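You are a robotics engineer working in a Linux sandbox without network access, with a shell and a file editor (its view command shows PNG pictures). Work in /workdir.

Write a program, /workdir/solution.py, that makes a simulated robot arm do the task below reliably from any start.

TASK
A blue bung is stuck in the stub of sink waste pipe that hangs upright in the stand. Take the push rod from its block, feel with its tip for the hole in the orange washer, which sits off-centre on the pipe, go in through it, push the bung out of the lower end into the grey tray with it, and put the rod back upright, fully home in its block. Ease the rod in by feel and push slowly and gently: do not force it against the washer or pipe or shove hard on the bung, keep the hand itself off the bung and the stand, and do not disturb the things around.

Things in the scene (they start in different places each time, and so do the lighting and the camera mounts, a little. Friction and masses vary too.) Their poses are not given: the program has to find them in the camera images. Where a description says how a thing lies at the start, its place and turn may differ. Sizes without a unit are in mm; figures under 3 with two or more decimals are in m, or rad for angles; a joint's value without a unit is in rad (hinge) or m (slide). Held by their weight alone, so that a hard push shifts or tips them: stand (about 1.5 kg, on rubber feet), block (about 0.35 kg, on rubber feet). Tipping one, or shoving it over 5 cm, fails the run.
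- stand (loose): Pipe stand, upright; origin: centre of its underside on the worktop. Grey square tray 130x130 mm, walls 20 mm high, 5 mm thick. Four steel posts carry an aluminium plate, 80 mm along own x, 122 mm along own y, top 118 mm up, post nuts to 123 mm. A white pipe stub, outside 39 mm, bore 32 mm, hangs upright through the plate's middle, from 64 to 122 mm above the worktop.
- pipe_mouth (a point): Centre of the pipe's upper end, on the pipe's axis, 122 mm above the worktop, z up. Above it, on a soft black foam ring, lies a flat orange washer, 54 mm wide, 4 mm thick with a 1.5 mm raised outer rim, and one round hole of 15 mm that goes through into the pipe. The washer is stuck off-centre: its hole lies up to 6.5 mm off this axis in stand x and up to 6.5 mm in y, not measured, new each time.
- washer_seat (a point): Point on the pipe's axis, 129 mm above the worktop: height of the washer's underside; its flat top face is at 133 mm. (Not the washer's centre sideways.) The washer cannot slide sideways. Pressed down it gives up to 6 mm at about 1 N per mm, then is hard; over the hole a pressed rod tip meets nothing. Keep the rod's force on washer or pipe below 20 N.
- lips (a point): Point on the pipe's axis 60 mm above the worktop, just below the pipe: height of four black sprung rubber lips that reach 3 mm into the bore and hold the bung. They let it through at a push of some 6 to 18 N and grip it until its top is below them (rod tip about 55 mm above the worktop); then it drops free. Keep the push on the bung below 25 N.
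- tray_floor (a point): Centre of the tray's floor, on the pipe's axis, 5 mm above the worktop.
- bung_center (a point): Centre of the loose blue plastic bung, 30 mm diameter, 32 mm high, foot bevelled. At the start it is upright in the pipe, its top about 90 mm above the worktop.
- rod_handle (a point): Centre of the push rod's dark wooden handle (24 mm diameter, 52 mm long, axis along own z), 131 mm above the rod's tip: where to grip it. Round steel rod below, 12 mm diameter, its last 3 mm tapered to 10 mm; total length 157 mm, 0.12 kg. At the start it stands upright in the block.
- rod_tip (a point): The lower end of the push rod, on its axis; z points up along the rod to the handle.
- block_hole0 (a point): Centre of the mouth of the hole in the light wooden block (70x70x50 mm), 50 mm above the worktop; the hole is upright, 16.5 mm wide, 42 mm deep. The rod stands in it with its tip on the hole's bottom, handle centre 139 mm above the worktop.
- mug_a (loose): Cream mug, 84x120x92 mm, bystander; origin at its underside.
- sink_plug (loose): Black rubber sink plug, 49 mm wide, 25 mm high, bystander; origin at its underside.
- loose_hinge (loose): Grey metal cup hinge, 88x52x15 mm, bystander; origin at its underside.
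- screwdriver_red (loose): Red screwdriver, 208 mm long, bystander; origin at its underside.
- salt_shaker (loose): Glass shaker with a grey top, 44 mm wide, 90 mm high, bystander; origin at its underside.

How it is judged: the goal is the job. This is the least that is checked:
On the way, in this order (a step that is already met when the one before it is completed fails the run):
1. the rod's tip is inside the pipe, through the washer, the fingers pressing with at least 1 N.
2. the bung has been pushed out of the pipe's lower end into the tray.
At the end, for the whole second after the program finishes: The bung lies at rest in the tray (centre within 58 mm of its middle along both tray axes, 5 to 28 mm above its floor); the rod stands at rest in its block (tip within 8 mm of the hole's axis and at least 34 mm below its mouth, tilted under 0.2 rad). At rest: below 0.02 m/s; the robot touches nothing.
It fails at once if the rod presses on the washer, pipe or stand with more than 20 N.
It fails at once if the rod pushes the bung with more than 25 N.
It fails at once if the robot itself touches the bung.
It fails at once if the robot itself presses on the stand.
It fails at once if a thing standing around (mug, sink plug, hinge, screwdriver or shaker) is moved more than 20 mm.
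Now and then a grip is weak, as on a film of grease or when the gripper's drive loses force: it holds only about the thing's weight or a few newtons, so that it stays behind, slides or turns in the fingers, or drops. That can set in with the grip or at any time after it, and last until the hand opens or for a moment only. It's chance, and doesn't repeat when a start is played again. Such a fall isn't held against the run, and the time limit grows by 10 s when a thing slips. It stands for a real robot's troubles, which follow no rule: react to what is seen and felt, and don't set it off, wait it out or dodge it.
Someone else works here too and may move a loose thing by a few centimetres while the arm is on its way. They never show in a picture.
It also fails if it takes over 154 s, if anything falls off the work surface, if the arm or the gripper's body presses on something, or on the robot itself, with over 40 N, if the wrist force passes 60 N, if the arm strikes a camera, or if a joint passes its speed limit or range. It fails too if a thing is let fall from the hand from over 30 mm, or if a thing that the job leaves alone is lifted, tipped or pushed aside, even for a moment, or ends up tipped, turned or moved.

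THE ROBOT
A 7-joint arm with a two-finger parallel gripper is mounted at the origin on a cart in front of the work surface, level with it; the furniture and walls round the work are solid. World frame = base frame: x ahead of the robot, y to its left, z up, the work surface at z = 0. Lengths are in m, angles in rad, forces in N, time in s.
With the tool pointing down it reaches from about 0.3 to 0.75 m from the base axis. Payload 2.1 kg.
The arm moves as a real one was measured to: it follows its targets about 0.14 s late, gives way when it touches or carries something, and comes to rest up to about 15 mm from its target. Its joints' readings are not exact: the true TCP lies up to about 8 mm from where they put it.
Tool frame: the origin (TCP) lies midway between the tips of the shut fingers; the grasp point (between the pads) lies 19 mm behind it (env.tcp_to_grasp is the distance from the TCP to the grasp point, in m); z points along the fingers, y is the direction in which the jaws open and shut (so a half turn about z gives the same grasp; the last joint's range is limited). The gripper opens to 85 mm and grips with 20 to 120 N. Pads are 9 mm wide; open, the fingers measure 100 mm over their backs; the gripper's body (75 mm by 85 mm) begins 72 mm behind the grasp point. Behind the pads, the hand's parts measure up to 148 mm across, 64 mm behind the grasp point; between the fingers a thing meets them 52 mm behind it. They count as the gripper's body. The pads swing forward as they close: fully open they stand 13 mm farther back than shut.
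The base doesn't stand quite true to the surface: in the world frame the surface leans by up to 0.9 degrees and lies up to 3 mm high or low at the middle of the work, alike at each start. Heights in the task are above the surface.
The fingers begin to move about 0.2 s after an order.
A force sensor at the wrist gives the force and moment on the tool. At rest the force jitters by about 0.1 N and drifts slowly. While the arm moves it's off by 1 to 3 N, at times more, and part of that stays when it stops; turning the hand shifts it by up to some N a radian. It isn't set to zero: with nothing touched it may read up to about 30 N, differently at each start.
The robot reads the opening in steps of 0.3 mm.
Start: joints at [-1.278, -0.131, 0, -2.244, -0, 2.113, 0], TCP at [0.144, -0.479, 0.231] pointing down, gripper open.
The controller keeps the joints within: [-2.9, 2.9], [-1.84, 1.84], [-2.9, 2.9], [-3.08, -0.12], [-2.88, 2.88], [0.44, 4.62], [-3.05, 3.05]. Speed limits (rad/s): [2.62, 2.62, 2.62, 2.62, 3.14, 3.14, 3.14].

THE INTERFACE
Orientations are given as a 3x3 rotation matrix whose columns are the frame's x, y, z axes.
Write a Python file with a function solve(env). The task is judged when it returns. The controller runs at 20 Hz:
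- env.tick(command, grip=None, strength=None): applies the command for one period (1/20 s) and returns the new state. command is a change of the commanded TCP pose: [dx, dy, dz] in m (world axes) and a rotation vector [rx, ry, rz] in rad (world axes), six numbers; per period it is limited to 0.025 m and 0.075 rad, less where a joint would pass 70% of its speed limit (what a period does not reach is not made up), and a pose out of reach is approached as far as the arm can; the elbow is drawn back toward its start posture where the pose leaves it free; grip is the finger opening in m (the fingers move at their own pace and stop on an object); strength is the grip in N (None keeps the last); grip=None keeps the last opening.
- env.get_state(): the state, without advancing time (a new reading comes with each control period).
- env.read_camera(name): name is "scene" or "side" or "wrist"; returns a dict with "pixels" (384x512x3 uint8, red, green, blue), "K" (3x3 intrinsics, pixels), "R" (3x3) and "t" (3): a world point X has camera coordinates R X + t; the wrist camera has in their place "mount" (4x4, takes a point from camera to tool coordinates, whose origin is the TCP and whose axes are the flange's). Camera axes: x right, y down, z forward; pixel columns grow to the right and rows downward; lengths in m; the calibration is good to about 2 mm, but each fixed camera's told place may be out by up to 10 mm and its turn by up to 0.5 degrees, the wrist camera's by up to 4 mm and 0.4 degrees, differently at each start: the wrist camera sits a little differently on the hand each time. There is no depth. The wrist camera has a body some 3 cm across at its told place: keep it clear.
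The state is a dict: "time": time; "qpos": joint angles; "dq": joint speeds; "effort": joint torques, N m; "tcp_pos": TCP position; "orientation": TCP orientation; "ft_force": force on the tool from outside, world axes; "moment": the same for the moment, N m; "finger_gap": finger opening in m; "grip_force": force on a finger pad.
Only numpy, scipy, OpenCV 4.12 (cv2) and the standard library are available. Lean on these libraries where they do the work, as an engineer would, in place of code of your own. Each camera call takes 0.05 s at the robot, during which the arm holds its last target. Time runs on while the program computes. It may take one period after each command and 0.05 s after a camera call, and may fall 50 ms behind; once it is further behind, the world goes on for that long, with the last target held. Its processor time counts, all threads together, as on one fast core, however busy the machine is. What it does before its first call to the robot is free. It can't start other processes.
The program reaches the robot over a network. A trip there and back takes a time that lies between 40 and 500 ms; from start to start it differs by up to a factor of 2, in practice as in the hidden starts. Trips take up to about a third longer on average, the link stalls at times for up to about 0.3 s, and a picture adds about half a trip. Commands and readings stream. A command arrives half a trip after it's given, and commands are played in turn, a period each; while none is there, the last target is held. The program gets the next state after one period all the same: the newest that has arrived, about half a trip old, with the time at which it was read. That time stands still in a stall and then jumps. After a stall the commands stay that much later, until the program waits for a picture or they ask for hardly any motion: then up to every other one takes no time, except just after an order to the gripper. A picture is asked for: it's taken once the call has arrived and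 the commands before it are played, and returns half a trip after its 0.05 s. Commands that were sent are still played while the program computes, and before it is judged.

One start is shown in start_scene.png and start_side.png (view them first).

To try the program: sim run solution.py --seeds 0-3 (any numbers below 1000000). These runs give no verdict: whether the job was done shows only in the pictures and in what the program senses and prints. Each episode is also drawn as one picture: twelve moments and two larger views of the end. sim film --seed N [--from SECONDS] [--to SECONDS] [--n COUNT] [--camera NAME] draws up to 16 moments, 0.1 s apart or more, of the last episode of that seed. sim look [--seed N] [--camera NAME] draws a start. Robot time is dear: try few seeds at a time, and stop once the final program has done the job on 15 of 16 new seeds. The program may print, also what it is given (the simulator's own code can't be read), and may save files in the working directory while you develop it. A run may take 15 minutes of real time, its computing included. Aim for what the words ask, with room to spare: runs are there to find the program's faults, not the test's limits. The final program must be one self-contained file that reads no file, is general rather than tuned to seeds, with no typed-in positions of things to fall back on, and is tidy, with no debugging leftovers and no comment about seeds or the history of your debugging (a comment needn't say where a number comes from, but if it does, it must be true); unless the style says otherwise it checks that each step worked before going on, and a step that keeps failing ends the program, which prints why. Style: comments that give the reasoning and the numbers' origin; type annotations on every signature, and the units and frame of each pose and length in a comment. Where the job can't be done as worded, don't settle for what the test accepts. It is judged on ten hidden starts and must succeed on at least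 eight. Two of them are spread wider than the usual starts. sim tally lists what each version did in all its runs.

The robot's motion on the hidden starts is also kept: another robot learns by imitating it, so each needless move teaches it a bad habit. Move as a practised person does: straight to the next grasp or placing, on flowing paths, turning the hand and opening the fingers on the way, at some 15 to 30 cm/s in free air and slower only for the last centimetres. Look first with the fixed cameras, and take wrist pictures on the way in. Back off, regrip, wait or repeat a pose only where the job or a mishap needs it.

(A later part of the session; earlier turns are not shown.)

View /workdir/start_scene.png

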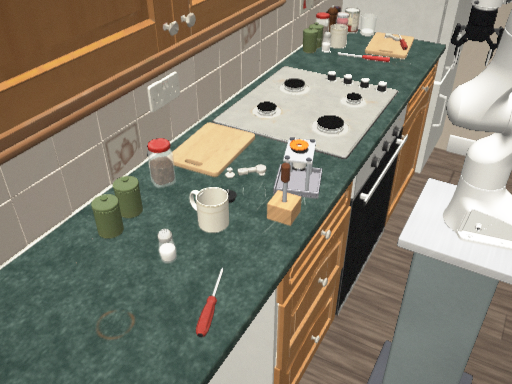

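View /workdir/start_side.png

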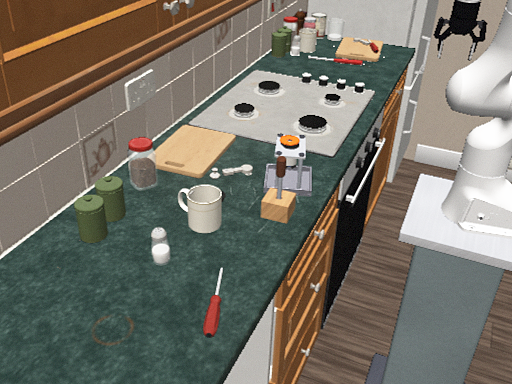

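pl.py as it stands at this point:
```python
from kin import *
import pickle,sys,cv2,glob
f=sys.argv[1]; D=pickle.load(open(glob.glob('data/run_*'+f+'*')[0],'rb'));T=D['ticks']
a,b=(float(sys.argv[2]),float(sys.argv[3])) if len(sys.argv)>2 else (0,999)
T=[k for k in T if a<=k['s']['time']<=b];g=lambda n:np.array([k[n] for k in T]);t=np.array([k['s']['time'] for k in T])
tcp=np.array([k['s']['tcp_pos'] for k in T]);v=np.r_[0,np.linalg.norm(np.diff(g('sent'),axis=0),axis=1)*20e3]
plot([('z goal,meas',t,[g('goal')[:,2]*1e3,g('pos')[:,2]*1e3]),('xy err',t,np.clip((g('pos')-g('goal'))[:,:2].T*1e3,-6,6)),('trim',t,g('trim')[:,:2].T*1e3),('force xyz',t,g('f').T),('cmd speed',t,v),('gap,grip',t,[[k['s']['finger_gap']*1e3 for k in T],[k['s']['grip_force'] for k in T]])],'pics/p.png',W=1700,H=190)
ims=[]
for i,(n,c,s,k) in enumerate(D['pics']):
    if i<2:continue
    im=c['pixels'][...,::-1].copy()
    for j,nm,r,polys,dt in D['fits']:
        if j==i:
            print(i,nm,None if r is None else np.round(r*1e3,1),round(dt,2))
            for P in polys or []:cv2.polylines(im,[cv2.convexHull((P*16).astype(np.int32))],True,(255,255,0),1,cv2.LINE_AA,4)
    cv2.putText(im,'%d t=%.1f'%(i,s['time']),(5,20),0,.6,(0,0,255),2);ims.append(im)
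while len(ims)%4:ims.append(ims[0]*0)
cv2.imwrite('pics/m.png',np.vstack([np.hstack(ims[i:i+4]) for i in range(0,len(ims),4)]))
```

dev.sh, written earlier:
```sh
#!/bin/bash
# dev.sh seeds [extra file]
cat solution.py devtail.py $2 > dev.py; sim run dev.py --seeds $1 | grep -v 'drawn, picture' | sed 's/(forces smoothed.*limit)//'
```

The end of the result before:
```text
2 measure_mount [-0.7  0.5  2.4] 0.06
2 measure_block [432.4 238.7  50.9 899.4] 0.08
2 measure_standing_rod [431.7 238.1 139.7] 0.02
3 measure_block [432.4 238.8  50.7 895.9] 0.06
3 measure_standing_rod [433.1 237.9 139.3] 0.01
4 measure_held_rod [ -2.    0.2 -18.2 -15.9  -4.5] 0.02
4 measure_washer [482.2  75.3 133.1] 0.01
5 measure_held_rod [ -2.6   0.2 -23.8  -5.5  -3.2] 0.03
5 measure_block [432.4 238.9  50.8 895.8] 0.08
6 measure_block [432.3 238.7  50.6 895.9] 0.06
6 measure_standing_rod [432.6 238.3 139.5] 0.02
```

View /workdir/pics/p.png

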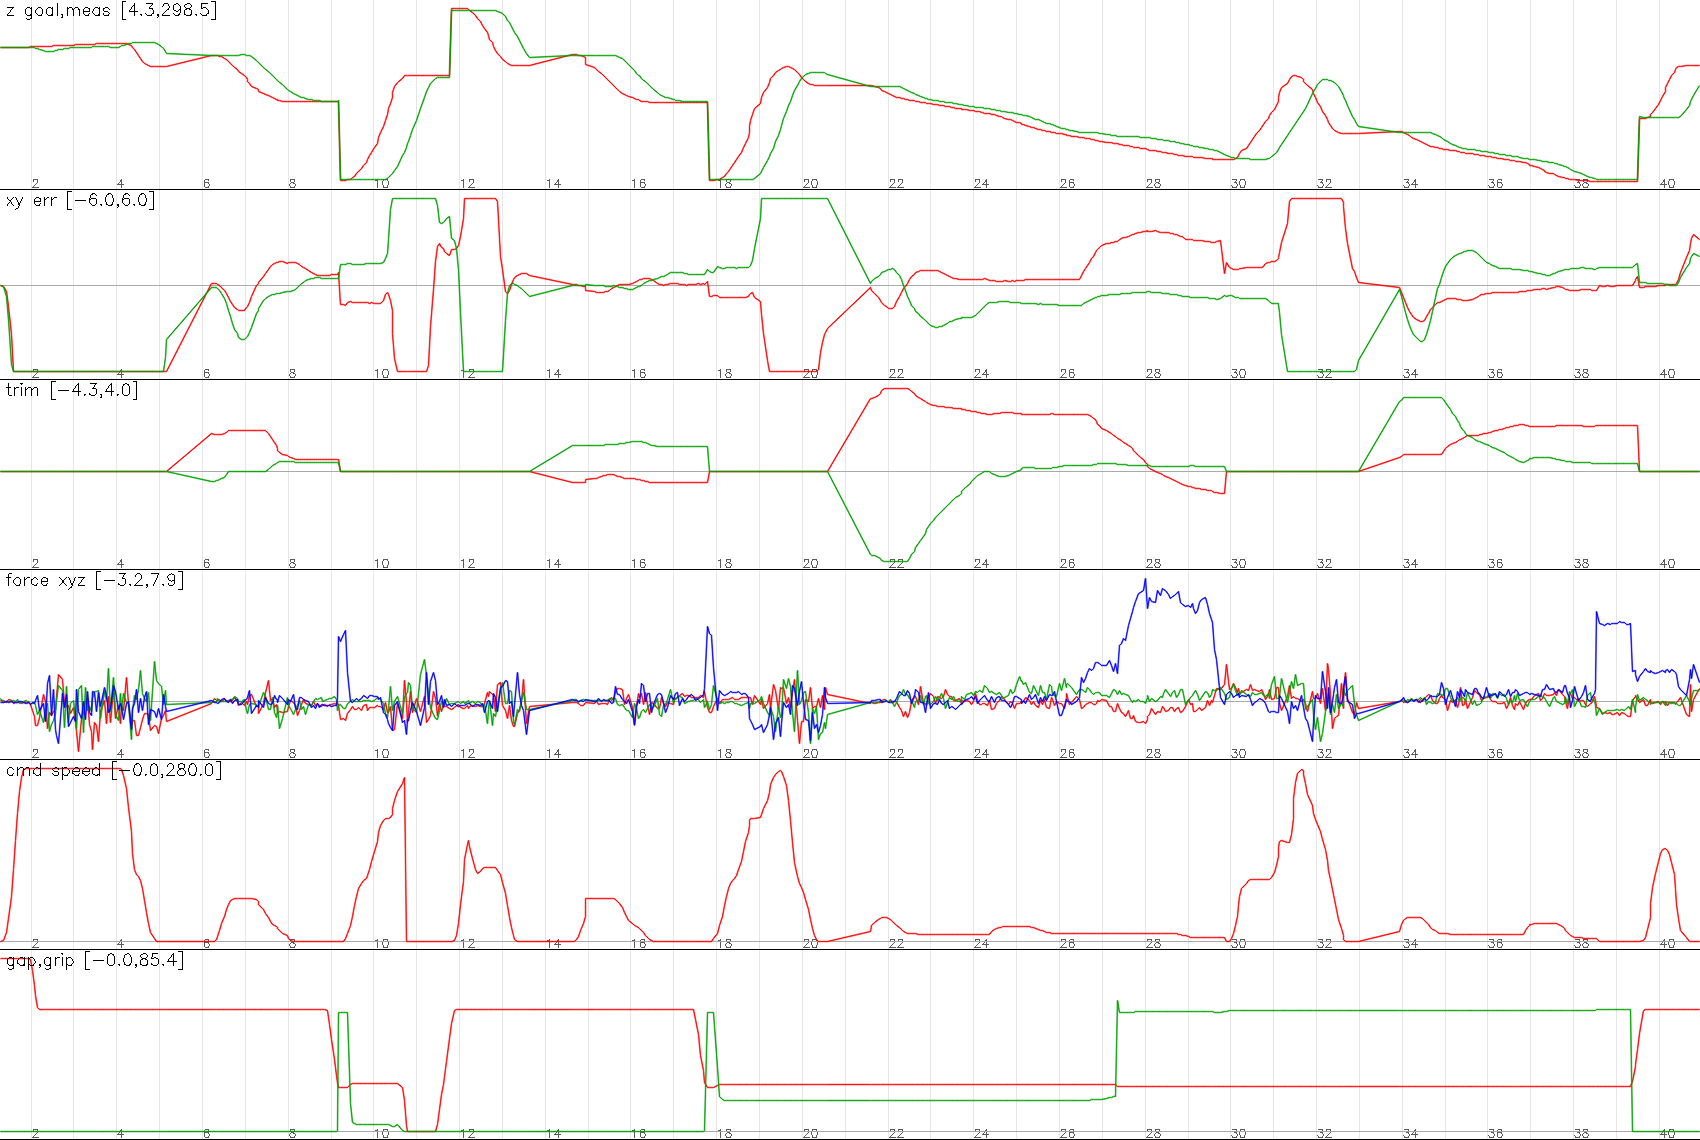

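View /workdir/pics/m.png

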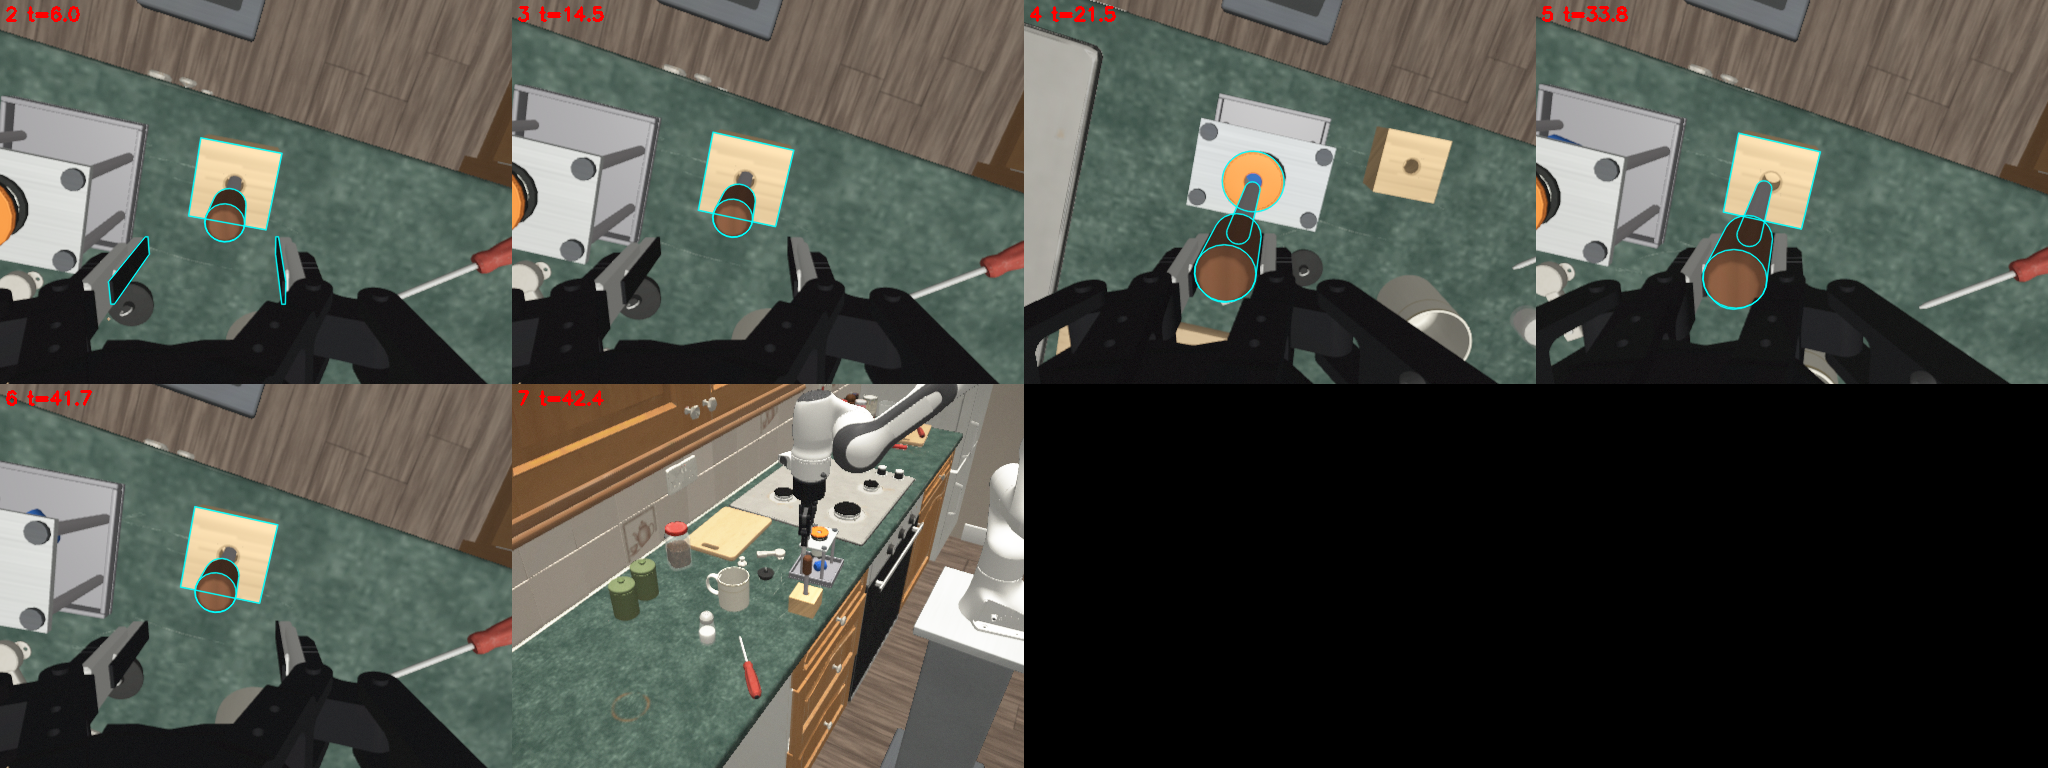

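```bash
cd /workdir; cat >> devtail.py <<'E'
        W=[(round(k['s']['time'],1),round(k['s']['grip_force'])) for k in T if k['tag'] in('carry','feel_in','push','seat') and k['s']['grip_force']<45]
        if W: print('weak',W[0],W[-1],min(w[1] for w in W))
        P=[k['pos'][2] for k in T if k['tag'] in('push','carry') and np.linalg.norm(k['goal'][:2]-[k2 for k2 in T if k2['tag']=='push'][0]['goal'][:2])<.02] if any(k['tag']=='push' for k in T) else [0]
        print('lowest tip %.0f'%(1e3*min(P)))
E
./dev.sh 10-21
```

```text
seed 10: ran (69.08 s, 0.3 s of it while the program computed)
  peaks : {'wrist_N': 28.23, 'joint_speed': 0.23}
  printed:
    the tip did not find the hole; lifting and looking again
    the tip did not find the hole; lifting and looking again
    the tip did not find the hole; lifting and looking again
    the tip did not find the hole; lifting and looking again
    stopped: the tip does not go into the hole near [ 0.548 -0.01   0.13 ]
    data/run_23916395365.pkl t=67.0 reach_over_block@0.9(3,6) grasp@6.0(4,2) carry@9.0(6,3) aim@12.1(0,1) aim@13.9(1,3) feel_in@17.2(5,21) carry@27.6(3,22) feel_in@29.9(5,22) carry@40.3(3,24) feel_in@42.5(4,21) carry@52.9(4,22) feel_in@55.2(4,22) carry@65.7(4,24)
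    lowest tip 0
seed 11: ran (36.39 s, 0.24 s of it while the program computed)
  peaks : {'wrist_N': 7.94, 'joint_speed': 0.27}
  printed:
    the bung gave way at 8.9 N
    end [ -0.2   0.4 -42.2]
    data/run_23822811954.pkl t=34.0 reach_over_block@1.5(2,5) grasp@6.7(2,1) carry@9.9(6,2) feel_in@13.7(1,1) push@16.8(9,2) carry@21.9(2,3) feel_in@26.1(0,1) seat@29.0(6,1) let_go@30.7(5,1) go_above@31.6(1,1)
    lowest tip 45
seed 12: ran (36.52 s, 0.65 s of it while the program computed)
  peaks : {'wrist_N': 10.33, 'joint_speed': 0.23}
  printed:
    the rod's tip has slipped 12 mm in the hand
    the bung gave way at 11.8 N
    end [  2.1   1.1 -43.7]
    data/run_23829689844.pkl t=34.4 reach_over_block@1.2(2,3) grasp@6.2(3,2) carry@9.2(3,4) feel_in@13.3(7,2) push@17.3(12,2) carry@22.7(3,2) feel_in@26.9(0,1) seat@29.7(5,2) let_go@31.4(4,1) go_above@32.3(1,1)
    weak (9.8, 18) (10.3, 6) 6
    lowest tip 46
seed 13: stopped at 15.13 s: the arm or the gripper's body pressed on something with over 40 N (gripper body/arm wrist3 on wall_unit_left_c6) (15.13 s, 0.11 s of it while the program computed)
  peaks : {'wrist_N': 32.64, 'joint_speed': 0.25}
seed 14: ran (38.32 s, 0.21 s of it while the program computed)
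  peaks : {'wrist_N': 11.51, 'joint_speed': 0.28}
  printed:
    the bung gave way at 12.4 N
    end [ -0.    0.3 -42.2]
    data/run_23872126890.pkl t=36.0 reach_over_block@1.4(3,4) grasp@6.8(4,1) carry@10.0(5,3) feel_in@14.2(5,2) push@17.9(13,4) carry@23.0(2,3) feel_in@27.7(8,2) seat@30.9(4,2) let_go@32.9(6,2) go_above@33.8(2,2)
    lowest tip 45
seed 15: ran (41.87 s, 0.32 s of it while the program computed)
  peaks : {'wrist_N': 6.22, 'joint_speed': 0.26}
  printed:
    the bung gave way at 6.8 N
    end [  0.3   0.3 -42.3]
    data/run_23907545311.pkl t=39.6 reach_over_block@1.3(2,5) grasp@6.6(2,2) carry@9.8(5,3) feel_in@13.9(7,2) push@22.4(7,3) carry@27.9(3,3) feel_in@32.1(1,1) seat@34.8(5,2) let_go@36.5(5,2) go_above@37.5(1,1)
    lowest tip 48
seed 16: ran (34.23 s, 0.32 s of it while the program computed)
  peaks : {'wrist_N': 11.12, 'joint_speed': 0.23}
  printed:
    the bung gave way at 11.7 N
    end [ -0.2   0.3 -42.1]
    data/run_23895959504.pkl t=32.1 reach_over_block@1.1(2,7) grasp@6.2(5,2) carry@9.2(7,3) feel_in@13.1(1,1) push@15.9(12,3) carry@20.9(3,3) feel_in@25.0(1,1) seat@27.7(6,1) let_go@29.3(5,1) go_above@30.1(1,2)
    lowest tip 48
seed 17: ran (37.45 s, 0.25 s of it while the program computed)
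  peaks : {'wrist_N': 12.83, 'joint_speed': 0.23}
  printed:
    the bung gave way at 14.1 N
    the rod's tip has slipped 6 mm in the hand
    end [ -1.2  -0.  -41.9]
    data/run_23952382014.pkl t=35.1 reach_over_block@1.4(3,4) grasp@6.5(5,1) carry@9.6(5,4) feel_in@13.8(1,1) push@16.6(14,3) carry@22.1(3,3) feel_in@26.9(1,1) seat@29.9(3,1) let_go@31.8(5,2) go_above@32.8(2,1)
    weak (9.9, 39) (20.0, 42) 36
    lowest tip 43
seed 18: ran (34.31 s, 0.26 s of it while the program computed)
  peaks : {'wrist_N': 6.61, 'joint_speed': 0.23}
  printed:
    the bung gave way at 7.4 N
    end [ -0.    0.2 -42.6]
    data/run_23965100655.pkl t=32.1 reach_over_block@1.2(2,5) grasp@6.5(5,1) carry@9.6(7,3) feel_in@13.4(1,1) push@16.1(8,2) carry@20.9(3,3) feel_in@24.9(1,1) seat@27.6(6,1) let_go@29.3(6,1) go_above@30.1(1,1)
    lowest tip 48
seed 19: ran (39.73 s, 0.33 s of it while the program computed)
  peaks : {'wrist_N': 7.24, 'joint_speed': 0.27}
  printed:
    the bung gave way at 8.3 N
    end [ -0.2   0.3 -42.4]
    data/run_23987247802.pkl t=37.5 reach_over_block@1.3(2,3) grasp@6.5(3,1) carry@9.6(6,3) aim@13.5(0,1) aim@15.6(1,1) feel_in@17.8(3,2) push@20.9(9,2) carry@25.9(3,3) feel_in@30.2(1,1) seat@32.9(5,1) let_go@34.5(6,1) go_above@35.3(2,1)
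    lowest tip 47
seed 20: ran (13.94 s, 0.1 s of it while the program computed)
  peaks : {'wrist_N': 34.42, 'joint_speed': 0.32}
  printed:
    stopped: bumped into something near [0.524 0.186 0.128]
    data/run_23943075914.pkl t=11.5 reach_over_block@1.4(2,6) grasp@6.3(3,1) carry@9.5(5,15)
    lowest tip 0
seed 21: ran (37.09 s, 0.33 s of it while the program computed)
  peaks : {'wrist_N': 7.14, 'joint_speed': 0.22}
  printed:
    the bung gave way at 8.3 N
    end [ -0.1   0.3 -42.2]
    data/run_24010718123.pkl t=34.7 reach_over_block@1.4(2,4) grasp@6.6(4,2) carry@9.8(7,3) feel_in@14.1(1,1) push@17.0(8,2) carry@22.0(3,3) feel_in@26.7(1,1) seat@29.5(5,1) let_go@31.4(5,1) go_above@32.4(2,1)
    lowest tip 47
12 run
```

```bash
cd /workdir; ls pics | tail -20; python3 pl.py 23916395365; python3 - <<'E'
import pickle,glob,numpy as np
np.set_printoptions(precision=3,suppress=True,linewidth=200)
for n in ('23916395365','23943075914','23987247802'):
  D=pickle.load(open('data/run_%s.pkl'%n,'rb'));print(n)
  for k in D['ticks'][::3]:
    if 10.4<k['s']['time']<(19 if n[3]!='4' else 30):print(k['tag'],round(k['s']['time'],1),k['sent'],k['s']['tcp_pos'],k['f'],k['s']['qpos'])
E
```

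```bash
cd /workdir; sim film --seed 13 --from 11 --to 15.1 --n 6
```

```text
film_18_0.png
film_18_1.png
film_18_2.png
film_18_3.png
film_30_10.png
film_30_11.png
film_30_12.png
film_30_13.png
film_30_14.png
film_30_15.png
film_30_16.png
film_30_17.png
film_30_18.png
film_30_19.png
film_30_20.png
film_30_21.png
look_1.png
look_2.png
m.png
p.png
2 measure_mount [-3.2 -2.1 -1.3] 0.05
2 measure_block [ 437.3  291.5   51.5 1098. ] 0.07
2 measure_standing_rod [436.9 290.9 139.4] 0.01
3 measure_held_rod [ -1.5   0.1 -18.5 -16.5   1.9] 0.02
4 measure_held_rod [ -1.6   0.1 -18.7 -17.6   2. ] 0.02
4 measure_washer [550.3  -7.7 127.5] 0.01
5 measure_held_rod [ -1.2   0.2 -17.7 -17.5   1.6] 0.02
5 measure_washer [547.9  -9.2 132.1] 0.01
6 measure_held_rod [ -1.1   0.2 -17.6 -17.2   2. ] 0.02
6 measure_washer [547.9  -9.4 131.3] 0.01
7 measure_held_rod [ -1.1   0.2 -17.6 -17.3   1.9] 0.05
7 measure_washer [547.9  -9.4 132. ] 0.02
8 measure_held_rod [ -1.1   0.2 -17.6 -17.4   2.1] 0.02
8 measure_washer [547.9  -9.5 130.1] 0.01
23916395365
carry 10.4 [0.445 0.26  0.299] [0.441 0.29  0.182] [ 1.329 -1.68  -2.433] [ 0.48   0.016  0.106 -2.204 -0.01   2.208  0.046]
carry 10.6 [0.452 0.232 0.309] [0.442 0.289 0.212] [ 0.859 -0.485 -2.439] [ 0.483 -0.021  0.1   -2.167 -0.01   2.137  0.046]
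carry 10.7 [0.456 0.217 0.302] [0.443 0.284 0.248] [-0.104 -0.707  0.21 ] [ 0.485 -0.061  0.09  -2.119 -0.01   2.049  0.039]
carry 10.9 [0.457 0.214 0.29 ] [0.446 0.274 0.273] [-2.311  1.107 -1.424] [ 0.485 -0.09   0.071 -2.087 -0.01   1.989  0.019]
carry 11.0 [0.457 0.214 0.283] [0.453 0.248 0.297] [-0.418 -0.752 -2.897] [ 0.482 -0.127  0.025 -2.067 -0.01   1.936 -0.032]
carry 11.2 [0.457 0.214 0.282] [0.461 0.224 0.302] [ 1.387 -1.268 -0.493] [ 0.466 -0.143 -0.009 -2.07  -0.01   1.925 -0.079]
wrist_views 11.3 [0.457 0.214 0.282] [0.462 0.214 0.296] [ 1.316 -1.447 -0.686] [ 0.458 -0.143 -0.019 -2.085 -0.01   1.933 -0.096]
wrist_views 11.4 [0.457 0.214 0.282] [0.46  0.213 0.286] [ 0.008  0.078 -1.679] [ 0.457 -0.143 -0.02  -2.108 -0.01   1.952 -0.097]
aim 12.2 [0.457 0.214 0.282] [0.458 0.212 0.277] [-0.014 -0.154  0.082] [ 0.457 -0.143 -0.019 -2.133 -0.01   1.974 -0.097]
aim 12.4 [0.459 0.215 0.288] [0.458 0.212 0.277] [-0.015 -0.162  0.092] [ 0.457 -0.143 -0.019 -2.132 -0.01   1.974 -0.097]
aim 12.5 [0.464 0.217 0.303] [0.458 0.212 0.277] [ 0.006 -0.185  0.122] [ 0.457 -0.143 -0.019 -2.132 -0.01   1.974 -0.097]
aim 12.7 [0.47  0.22  0.321] [0.458 0.212 0.277] [-0.045 -0.251  0.071] [ 0.457 -0.143 -0.019 -2.133 -0.01   1.974 -0.097]
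aim 12.8 [0.473 0.221 0.33 ] [0.458 0.212 0.278] [-0.341 -0.328 -0.827] [ 0.457 -0.143 -0.019 -2.131 -0.01   1.974 -0.097]
aim 13.0 [0.473 0.221 0.332] [0.461 0.214 0.285] [ 0.622 -0.44   0.011] [ 0.457 -0.143 -0.019 -2.114 -0.01   1.963 -0.097]
wrist_views 13.1 [0.473 0.221 0.332] [0.464 0.215 0.299] [ 0.932  0.928 -0.679] [ 0.457 -0.143 -0.019 -2.079 -0.01   1.932 -0.097]
wrist_views 13.3 [0.473 0.221 0.332] [0.47  0.217 0.323] [ 0.338 -0.346  0.644] [ 0.457 -0.143 -0.019 -2.02  -0.01   1.883 -0.097]
aim 14.0 [0.474 0.221 0.331] [0.471 0.218 0.324] [-0.169  0.212  0.254] [ 0.457 -0.135 -0.018 -2.005 -0.01   1.873 -0.097]
aim 14.2 [0.475 0.215 0.33 ] [0.471 0.218 0.324] [-0.057  0.128  0.125] [ 0.457 -0.135 -0.018 -2.005 -0.01   1.873 -0.097]
aim 14.3 [0.481 0.2   0.328] [0.471 0.218 0.324] [-0.181  0.141  0.148] [ 0.457 -0.135 -0.018 -2.005 -0.01   1.873 -0.097]
aim 14.4 [0.487 0.179 0.324] [0.471 0.218 0.324] [-0.134  0.175  0.151] [ 0.457 -0.135 -0.018 -2.005 -0.01   1.873 -0.097]
aim 14.6 [0.494 0.158 0.32 ] [0.472 0.217 0.324] [ 0.033  0.766 -0.496] [ 0.455 -0.135 -0.019 -2.005 -0.01   1.873 -0.103]
aim 14.7 [0.501 0.137 0.316] [0.475 0.209 0.324] [-0.688  1.286  0.173] [ 0.446 -0.134 -0.026 -2.005 -0.01   1.873 -0.12 ]
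aim 14.9 [0.508 0.116 0.312] [0.484 0.188 0.322] [ 0.643  1.143 -1.146] [ 0.424 -0.13  -0.049 -2.005 -0.01   1.873 -0.163]
aim 15.1 [0.515 0.095 0.309] [0.491 0.168 0.32 ] [0.618 1.147 0.492] [ 0.403 -0.127 -0.069 -2.007 -0.01   1.873 -0.202]
aim 15.2 [0.522 0.074 0.305] [0.497 0.148 0.316] [-0.327  1.27   0.687] [ 0.382 -0.124 -0.088 -2.011 -0.01   1.877 -0.242]
aim 15.3 [0.529 0.053 0.301] [0.502 0.131 0.313] [-1.387  0.579 -0.971] [ 0.363 -0.121 -0.103 -2.015 -0.01   1.884 -0.276]
aim 15.5 [0.536 0.032 0.297] [0.509 0.109 0.309] [-0.16   0.655  0.315] [ 0.337 -0.114 -0.122 -2.018 -0.01   1.894 -0.32 ]
aim 15.7 [0.543 0.012 0.293] [0.517 0.086 0.305] [-0.469  0.685  0.959] [ 0.309 -0.104 -0.141 -2.018 -0.01   1.905 -0.367]
aim 15.8 [ 0.548 -0.003  0.287] [0.523 0.065 0.3  ] [ 0.531 -0.203 -0.458] [ 0.283 -0.094 -0.156 -2.018 -0.01   1.916 -0.408]
aim 15.9 [ 0.55  -0.008  0.279] [0.528 0.045 0.295] [ 0.239 -0.04   0.6  ] [ 0.258 -0.083 -0.17  -2.018 -0.01   1.927 -0.447]
aim 16.1 [ 0.55  -0.008  0.275] [0.531 0.03  0.291] [0.82  0.444 1.031] [ 0.238 -0.074 -0.179 -2.018 -0.01   1.937 -0.476]
aim 16.2 [ 0.55  -0.008  0.275] [0.538 0.005 0.284] [ 0.708 -0.41   1.01 ] [ 0.204 -0.053 -0.191 -2.013 -0.01   1.953 -0.523]
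wrist_views 16.4 [ 0.55  -0.008  0.275] [ 0.541 -0.003  0.28 ] [-0.291 -0.991  0.309] [ 0.19  -0.043 -0.192 -2.012 -0.01   1.962 -0.538]
feel_in 17.2 [ 0.55  -0.008  0.274] [ 0.542 -0.008  0.274] [-0.093  0.022  0.091] [ 0.158 -0.031 -0.168 -2.013 -0.01   1.971 -0.547]
feel_in 17.3 [ 0.553 -0.009  0.269] [ 0.542 -0.008  0.274] [-0.08  -0.087 -0.003] [ 0.157 -0.031 -0.168 -2.013 -0.01   1.971 -0.547]
feel_in 17.5 [ 0.555 -0.009  0.264] [ 0.542 -0.008  0.274] [-0.118 -0.079 -0.063] [ 0.157 -0.031 -0.168 -2.013 -0.01   1.971 -0.547]
feel_in 17.6 [ 0.556 -0.01   0.26 ] [ 0.542 -0.008  0.274] [-1.463 -0.03   1.141] [ 0.155 -0.031 -0.166 -2.013 -0.01   1.971 -0.547]
feel_in 17.8 [ 0.556 -0.01   0.257] [ 0.543 -0.008  0.273] [-5.429  0.017  3.243] [ 0.148 -0.031 -0.159 -2.015 -0.01   1.974 -0.548]
feel_in 17.9 [ 0.556 -0.01   0.255] [ 0.543 -0.008  0.272] [-4.604  0.115  2.904] [ 0.142 -0.03  -0.153 -2.019 -0.01   1.982 -0.55 ]
feel_in 18.1 [ 0.556 -0.01   0.253] [ 0.543 -0.008  0.268] [-5.447  0.572  3.047] [ 0.135 -0.028 -0.146 -2.026 -0.01   1.992 -0.551]
feel_in 18.2 [ 0.556 -0.01   0.251] [ 0.543 -0.008  0.265] [-6.152 -0.063  2.753] [ 0.13  -0.026 -0.142 -2.03  -0.01   1.998 -0.551]
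feel_in 18.4 [ 0.558 -0.01   0.249] [ 0.543 -0.008  0.262] [-5.575  0.206  3.52 ] [ 0.122 -0.024 -0.133 -2.036 -0.01   2.005 -0.552]
feel_in 18.5 [ 0.559 -0.01   0.247] [ 0.543 -0.008  0.261] [-5.808  0.021  2.898] [ 0.116 -0.022 -0.128 -2.039 -0.01   2.01  -0.552]
feel_in 18.7 [ 0.559 -0.01   0.246] [ 0.543 -0.008  0.259] [-6.825  0.266  3.163] [ 0.11  -0.021 -0.122 -2.042 -0.01   2.014 -0.552]
feel_in 18.8 [ 0.56  -0.01   0.244] [ 0.543 -0.009  0.258] [-8.017  0.4    3.576] [ 0.105 -0.02  -0.116 -2.044 -0.01   2.017 -0.553]
feel_in 19.0 [ 0.56  -0.01   0.242] [ 0.543 -0.009  0.257] [-8.809  0.381  3.98 ] [ 0.099 -0.02  -0.111 -2.046 -0.01   2.02  -0.553]
23943075914
carry 10.5 [0.554 0.215 0.223] [0.556 0.214 0.12 ] [-0.48   0.194 -1.599] [ 0.268  0.286  0.108 -2.014 -0.054  2.293  0.203]
carry 10.6 [0.554 0.211 0.253] [0.556 0.214 0.126] [-0.747  0.654 -2.365] [ 0.273  0.278  0.103 -2.009 -0.049  2.28   0.2  ]
carry 10.8 [0.555 0.193 0.28 ] [0.557 0.214 0.142] [ 0.209  1.271 -2.105] [ 0.277  0.257  0.098 -1.994 -0.044  2.243  0.197]
carry 10.9 [0.556 0.159 0.298] [0.557 0.214 0.165] [-0.137  0.885 -1.747] [ 0.281  0.227  0.095 -1.971 -0.04   2.19   0.193]
carry 11.1 [0.558 0.119 0.308] [0.558 0.213 0.187] [ 0.016  0.095 -2.457] [ 0.284  0.201  0.091 -1.947 -0.037  2.141  0.191]
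carry 11.2 [0.56  0.081 0.312] [0.558 0.211 0.224] [-1.034  1.219  0.369] [ 0.287  0.163  0.086 -1.902 -0.033  2.059  0.185]
carry 11.3 [0.561 0.054 0.308] [0.546 0.206 0.234] [ -4.779   4.579 -14.477] [ 0.287  0.147  0.08  -1.887 -0.02   1.99   0.167]
carry 11.5 [0.562 0.044 0.297] [0.537 0.195 0.238] [-10.874   5.336 -19.167] [ 0.287  0.136  0.067 -1.885 -0.015  1.946  0.14 ]
23987247802
carry 10.5 [0.513 0.269 0.203] [0.515 0.267 0.12 ] [-0.795  0.338  1.645] [ 0.367  0.246  0.119 -2.074 -0.053  2.311  0.235]
carry 10.6 [0.513 0.268 0.232] [0.516 0.267 0.122] [-0.596  0.959 -1.927] [ 0.374  0.243  0.112 -2.072 -0.049  2.307  0.232]
carry 10.8 [0.512 0.259 0.26 ] [0.516 0.267 0.131] [-0.334  1.217 -2.569] [ 0.378  0.231  0.107 -2.062 -0.045  2.285  0.229]
carry 10.9 [0.509 0.234 0.282] [0.516 0.267 0.148] [-0.693  0.251 -2.546] [ 0.382  0.208  0.103 -2.046 -0.04   2.244  0.226]
carry 11.1 [0.504 0.197 0.297] [0.517 0.267 0.175] [-0.328 -0.597 -0.559] [ 0.387  0.174  0.099 -2.019 -0.036  2.184  0.222]
carry 11.2 [0.498 0.157 0.305] [0.518 0.266 0.198] [ 0.434  1.069 -0.346] [ 0.389  0.147  0.095 -1.992 -0.033  2.131  0.219]
carry 11.4 [0.492 0.116 0.309] [0.517 0.261 0.238] [-0.071  1.326 -0.797] [ 0.392  0.101  0.086 -1.945 -0.027  2.04   0.208]
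carry 11.5 [0.487 0.075 0.312] [0.516 0.25  0.259] [-1.078  2.135 -1.685] [ 0.392  0.069  0.069 -1.933 -0.025  1.996  0.188]
carry 11.7 [0.482 0.038 0.313] [0.516 0.223 0.28 ] [ 0.563  1.992 -0.144] [ 0.387  0.022  0.032 -1.934 -0.023  1.948  0.142]
carry 11.8 [0.478 0.013 0.308] [0.515 0.182 0.296] [ 1.221 -0.415 -1.571] [ 0.36  -0.034 -0.009 -1.961 -0.023  1.92   0.074]
carry 11.9 [0.477 0.003 0.297] [0.513 0.153 0.301] [-0.332  0.843 -1.285] [ 0.337 -0.07  -0.036 -1.99  -0.023  1.913  0.026]
carry 12.1 [0.477 0.002 0.286] [0.503 0.09  0.306] [ 0.747  0.206 -0.725] [ 0.283 -0.144 -0.095 -2.06  -0.023  1.906 -0.083]
carry 12.3 [0.477 0.002 0.281] [0.496 0.055 0.307] [ 0.195 -0.354 -2.216] [ 0.248 -0.181 -0.129 -2.094 -0.023  1.904 -0.149]
carry 12.4 [0.477 0.002 0.281] [0.49  0.029 0.307] [-0.558  0.964 -1.185] [ 0.22  -0.205 -0.153 -2.119 -0.024  1.904 -0.197]
wrist_views 12.6 [0.477 0.002 0.281] [0.484 0.011 0.301] [ 0.18  -0.659 -0.894] [ 0.197 -0.218 -0.167 -2.146 -0.027  1.913 -0.231]
aim 13.5 [0.477 0.002 0.281] [0.479 0.006 0.275] [-0.015  0.029 -0.017] [ 0.161 -0.219 -0.143 -2.215 -0.027  1.979 -0.246]
aim 13.7 [0.477 0.002 0.282] [0.479 0.006 0.275] [-0.071 -0.033 -0.103] [ 0.161 -0.219 -0.143 -2.215 -0.027  1.979 -0.246]
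aim 13.8 [0.481 0.004 0.291] [0.479 0.006 0.275] [-0.163 -0.05  -0.275] [ 0.161 -0.219 -0.143 -2.215 -0.027  1.979 -0.246]
aim 14.0 [0.487 0.007 0.308] [0.479 0.006 0.275] [ 0.016 -0.084 -0.242] [ 0.161 -0.219 -0.143 -2.215 -0.027  1.979 -0.246]
aim 14.1 [0.493 0.011 0.323] [0.479 0.006 0.275] [-0.127  0.06  -0.286] [ 0.16  -0.219 -0.142 -2.215 -0.027  1.979 -0.246]
aim 14.3 [0.496 0.012 0.33 ] [0.479 0.006 0.275] [ 0.107  0.06  -0.294] [ 0.155 -0.219 -0.136 -2.215 -0.027  1.979 -0.247]
aim 14.5 [0.496 0.012 0.331] [0.481 0.007 0.278] [ 0.003  0.056 -1.462] [ 0.148 -0.219 -0.127 -2.209 -0.027  1.978 -0.247]
wrist_views 14.6 [0.496 0.012 0.331] [0.484 0.009 0.29 ] [-0.147  0.845 -1.322] [ 0.145 -0.219 -0.119 -2.18  -0.027  1.955 -0.247]
aim 15.6 [0.496 0.012 0.331] [0.493 0.012 0.324] [-0.038  0.091  0.011] [ 0.126 -0.216 -0.09  -2.091 -0.027  1.879 -0.247]
aim 15.8 [0.495 0.012 0.329] [0.493 0.012 0.324] [0.144 0.129 0.008] [ 0.126 -0.216 -0.09  -2.091 -0.027  1.879 -0.247]
aim 15.9 [0.491 0.012 0.321] [0.493 0.012 0.324] [-0.123  0.104  0.153] [ 0.126 -0.216 -0.09  -2.091 -0.027  1.879 -0.247]
aim 16.1 [0.485 0.012 0.304] [0.493 0.012 0.324] [ 0.016  0.233 -0.085] [ 0.126 -0.216 -0.09  -2.091 -0.027  1.879 -0.247]
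aim 16.2 [0.48  0.012 0.288] [0.493 0.012 0.324] [-0.152  0.121 -0.036] [ 0.125 -0.216 -0.088 -2.091 -0.027  1.879 -0.247]
aim 16.4 [0.479 0.012 0.279] [0.493 0.012 0.324] [-0.487 -0.165  0.821] [ 0.121 -0.214 -0.084 -2.091 -0.027  1.879 -0.247]
aim 16.5 [0.479 0.012 0.277] [0.491 0.012 0.318] [0.77  0.17  0.589] [ 0.117 -0.214 -0.081 -2.103 -0.027  1.885 -0.247]
wrist_views 16.7 [0.479 0.012 0.277] [0.487 0.012 0.303] [0.179 1.143 0.109] [ 0.113 -0.214 -0.078 -2.14  -0.027  1.915 -0.247]
wrist_views 16.8 [0.479 0.012 0.277] [0.485 0.012 0.292] [-0.32  -0.192  0.532] [ 0.111 -0.214 -0.077 -2.168 -0.027  1.941 -0.247]
feel_in 17.8 [0.479 0.013 0.275] [0.48  0.011 0.272] [ 0.043 -0.057  0.113] [ 0.096 -0.214 -0.063 -2.22  -0.027  1.99  -0.247]
feel_in 18.0 [0.481 0.015 0.269] [0.48  0.011 0.272] [-0.034 -0.08   0.014] [ 0.096 -0.214 -0.063 -2.22  -0.027  1.99  -0.247]
feel_in 18.1 [0.481 0.016 0.264] [0.48  0.011 0.272] [ 0.112 -0.108 -0.012] [ 0.096 -0.214 -0.063 -2.22  -0.027  1.99  -0.247]
feel_in 18.3 [0.482 0.017 0.259] [0.48  0.011 0.272] [-0.208 -0.224  0.012] [ 0.096 -0.214 -0.063 -2.22  -0.027  1.99  -0.247]
feel_in 18.4 [0.482 0.017 0.255] [0.48  0.012 0.272] [ 0.289 -0.296  0.373] [ 0.096 -0.214 -0.061 -2.222 -0.027  1.994 -0.247]
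feel_in 18.6 [0.482 0.017 0.253] [0.48  0.014 0.268] [ 0.469 -0.99   0.536] [ 0.095 -0.213 -0.057 -2.231 -0.027  2.007 -0.247]
feel_in 18.8 [0.482 0.017 0.251] [0.48  0.015 0.264] [-0.076  0.075  0.401] [ 0.095 -0.212 -0.054 -2.241 -0.027  2.018 -0.247]
feel_in 18.9 [0.482 0.017 0.249] [0.48  0.015 0.26 ] [-0.066  0.548 -0.102] [ 0.093 -0.209 -0.052 -2.249 -0.026  2.031 -0.247]
```

```text
picture: /workdir/pics/part_0_13.png
```

View /workdir/pics/part_0_13.png

View /workdir/pics/m.png

View /workdir/pics/film_30_20.png

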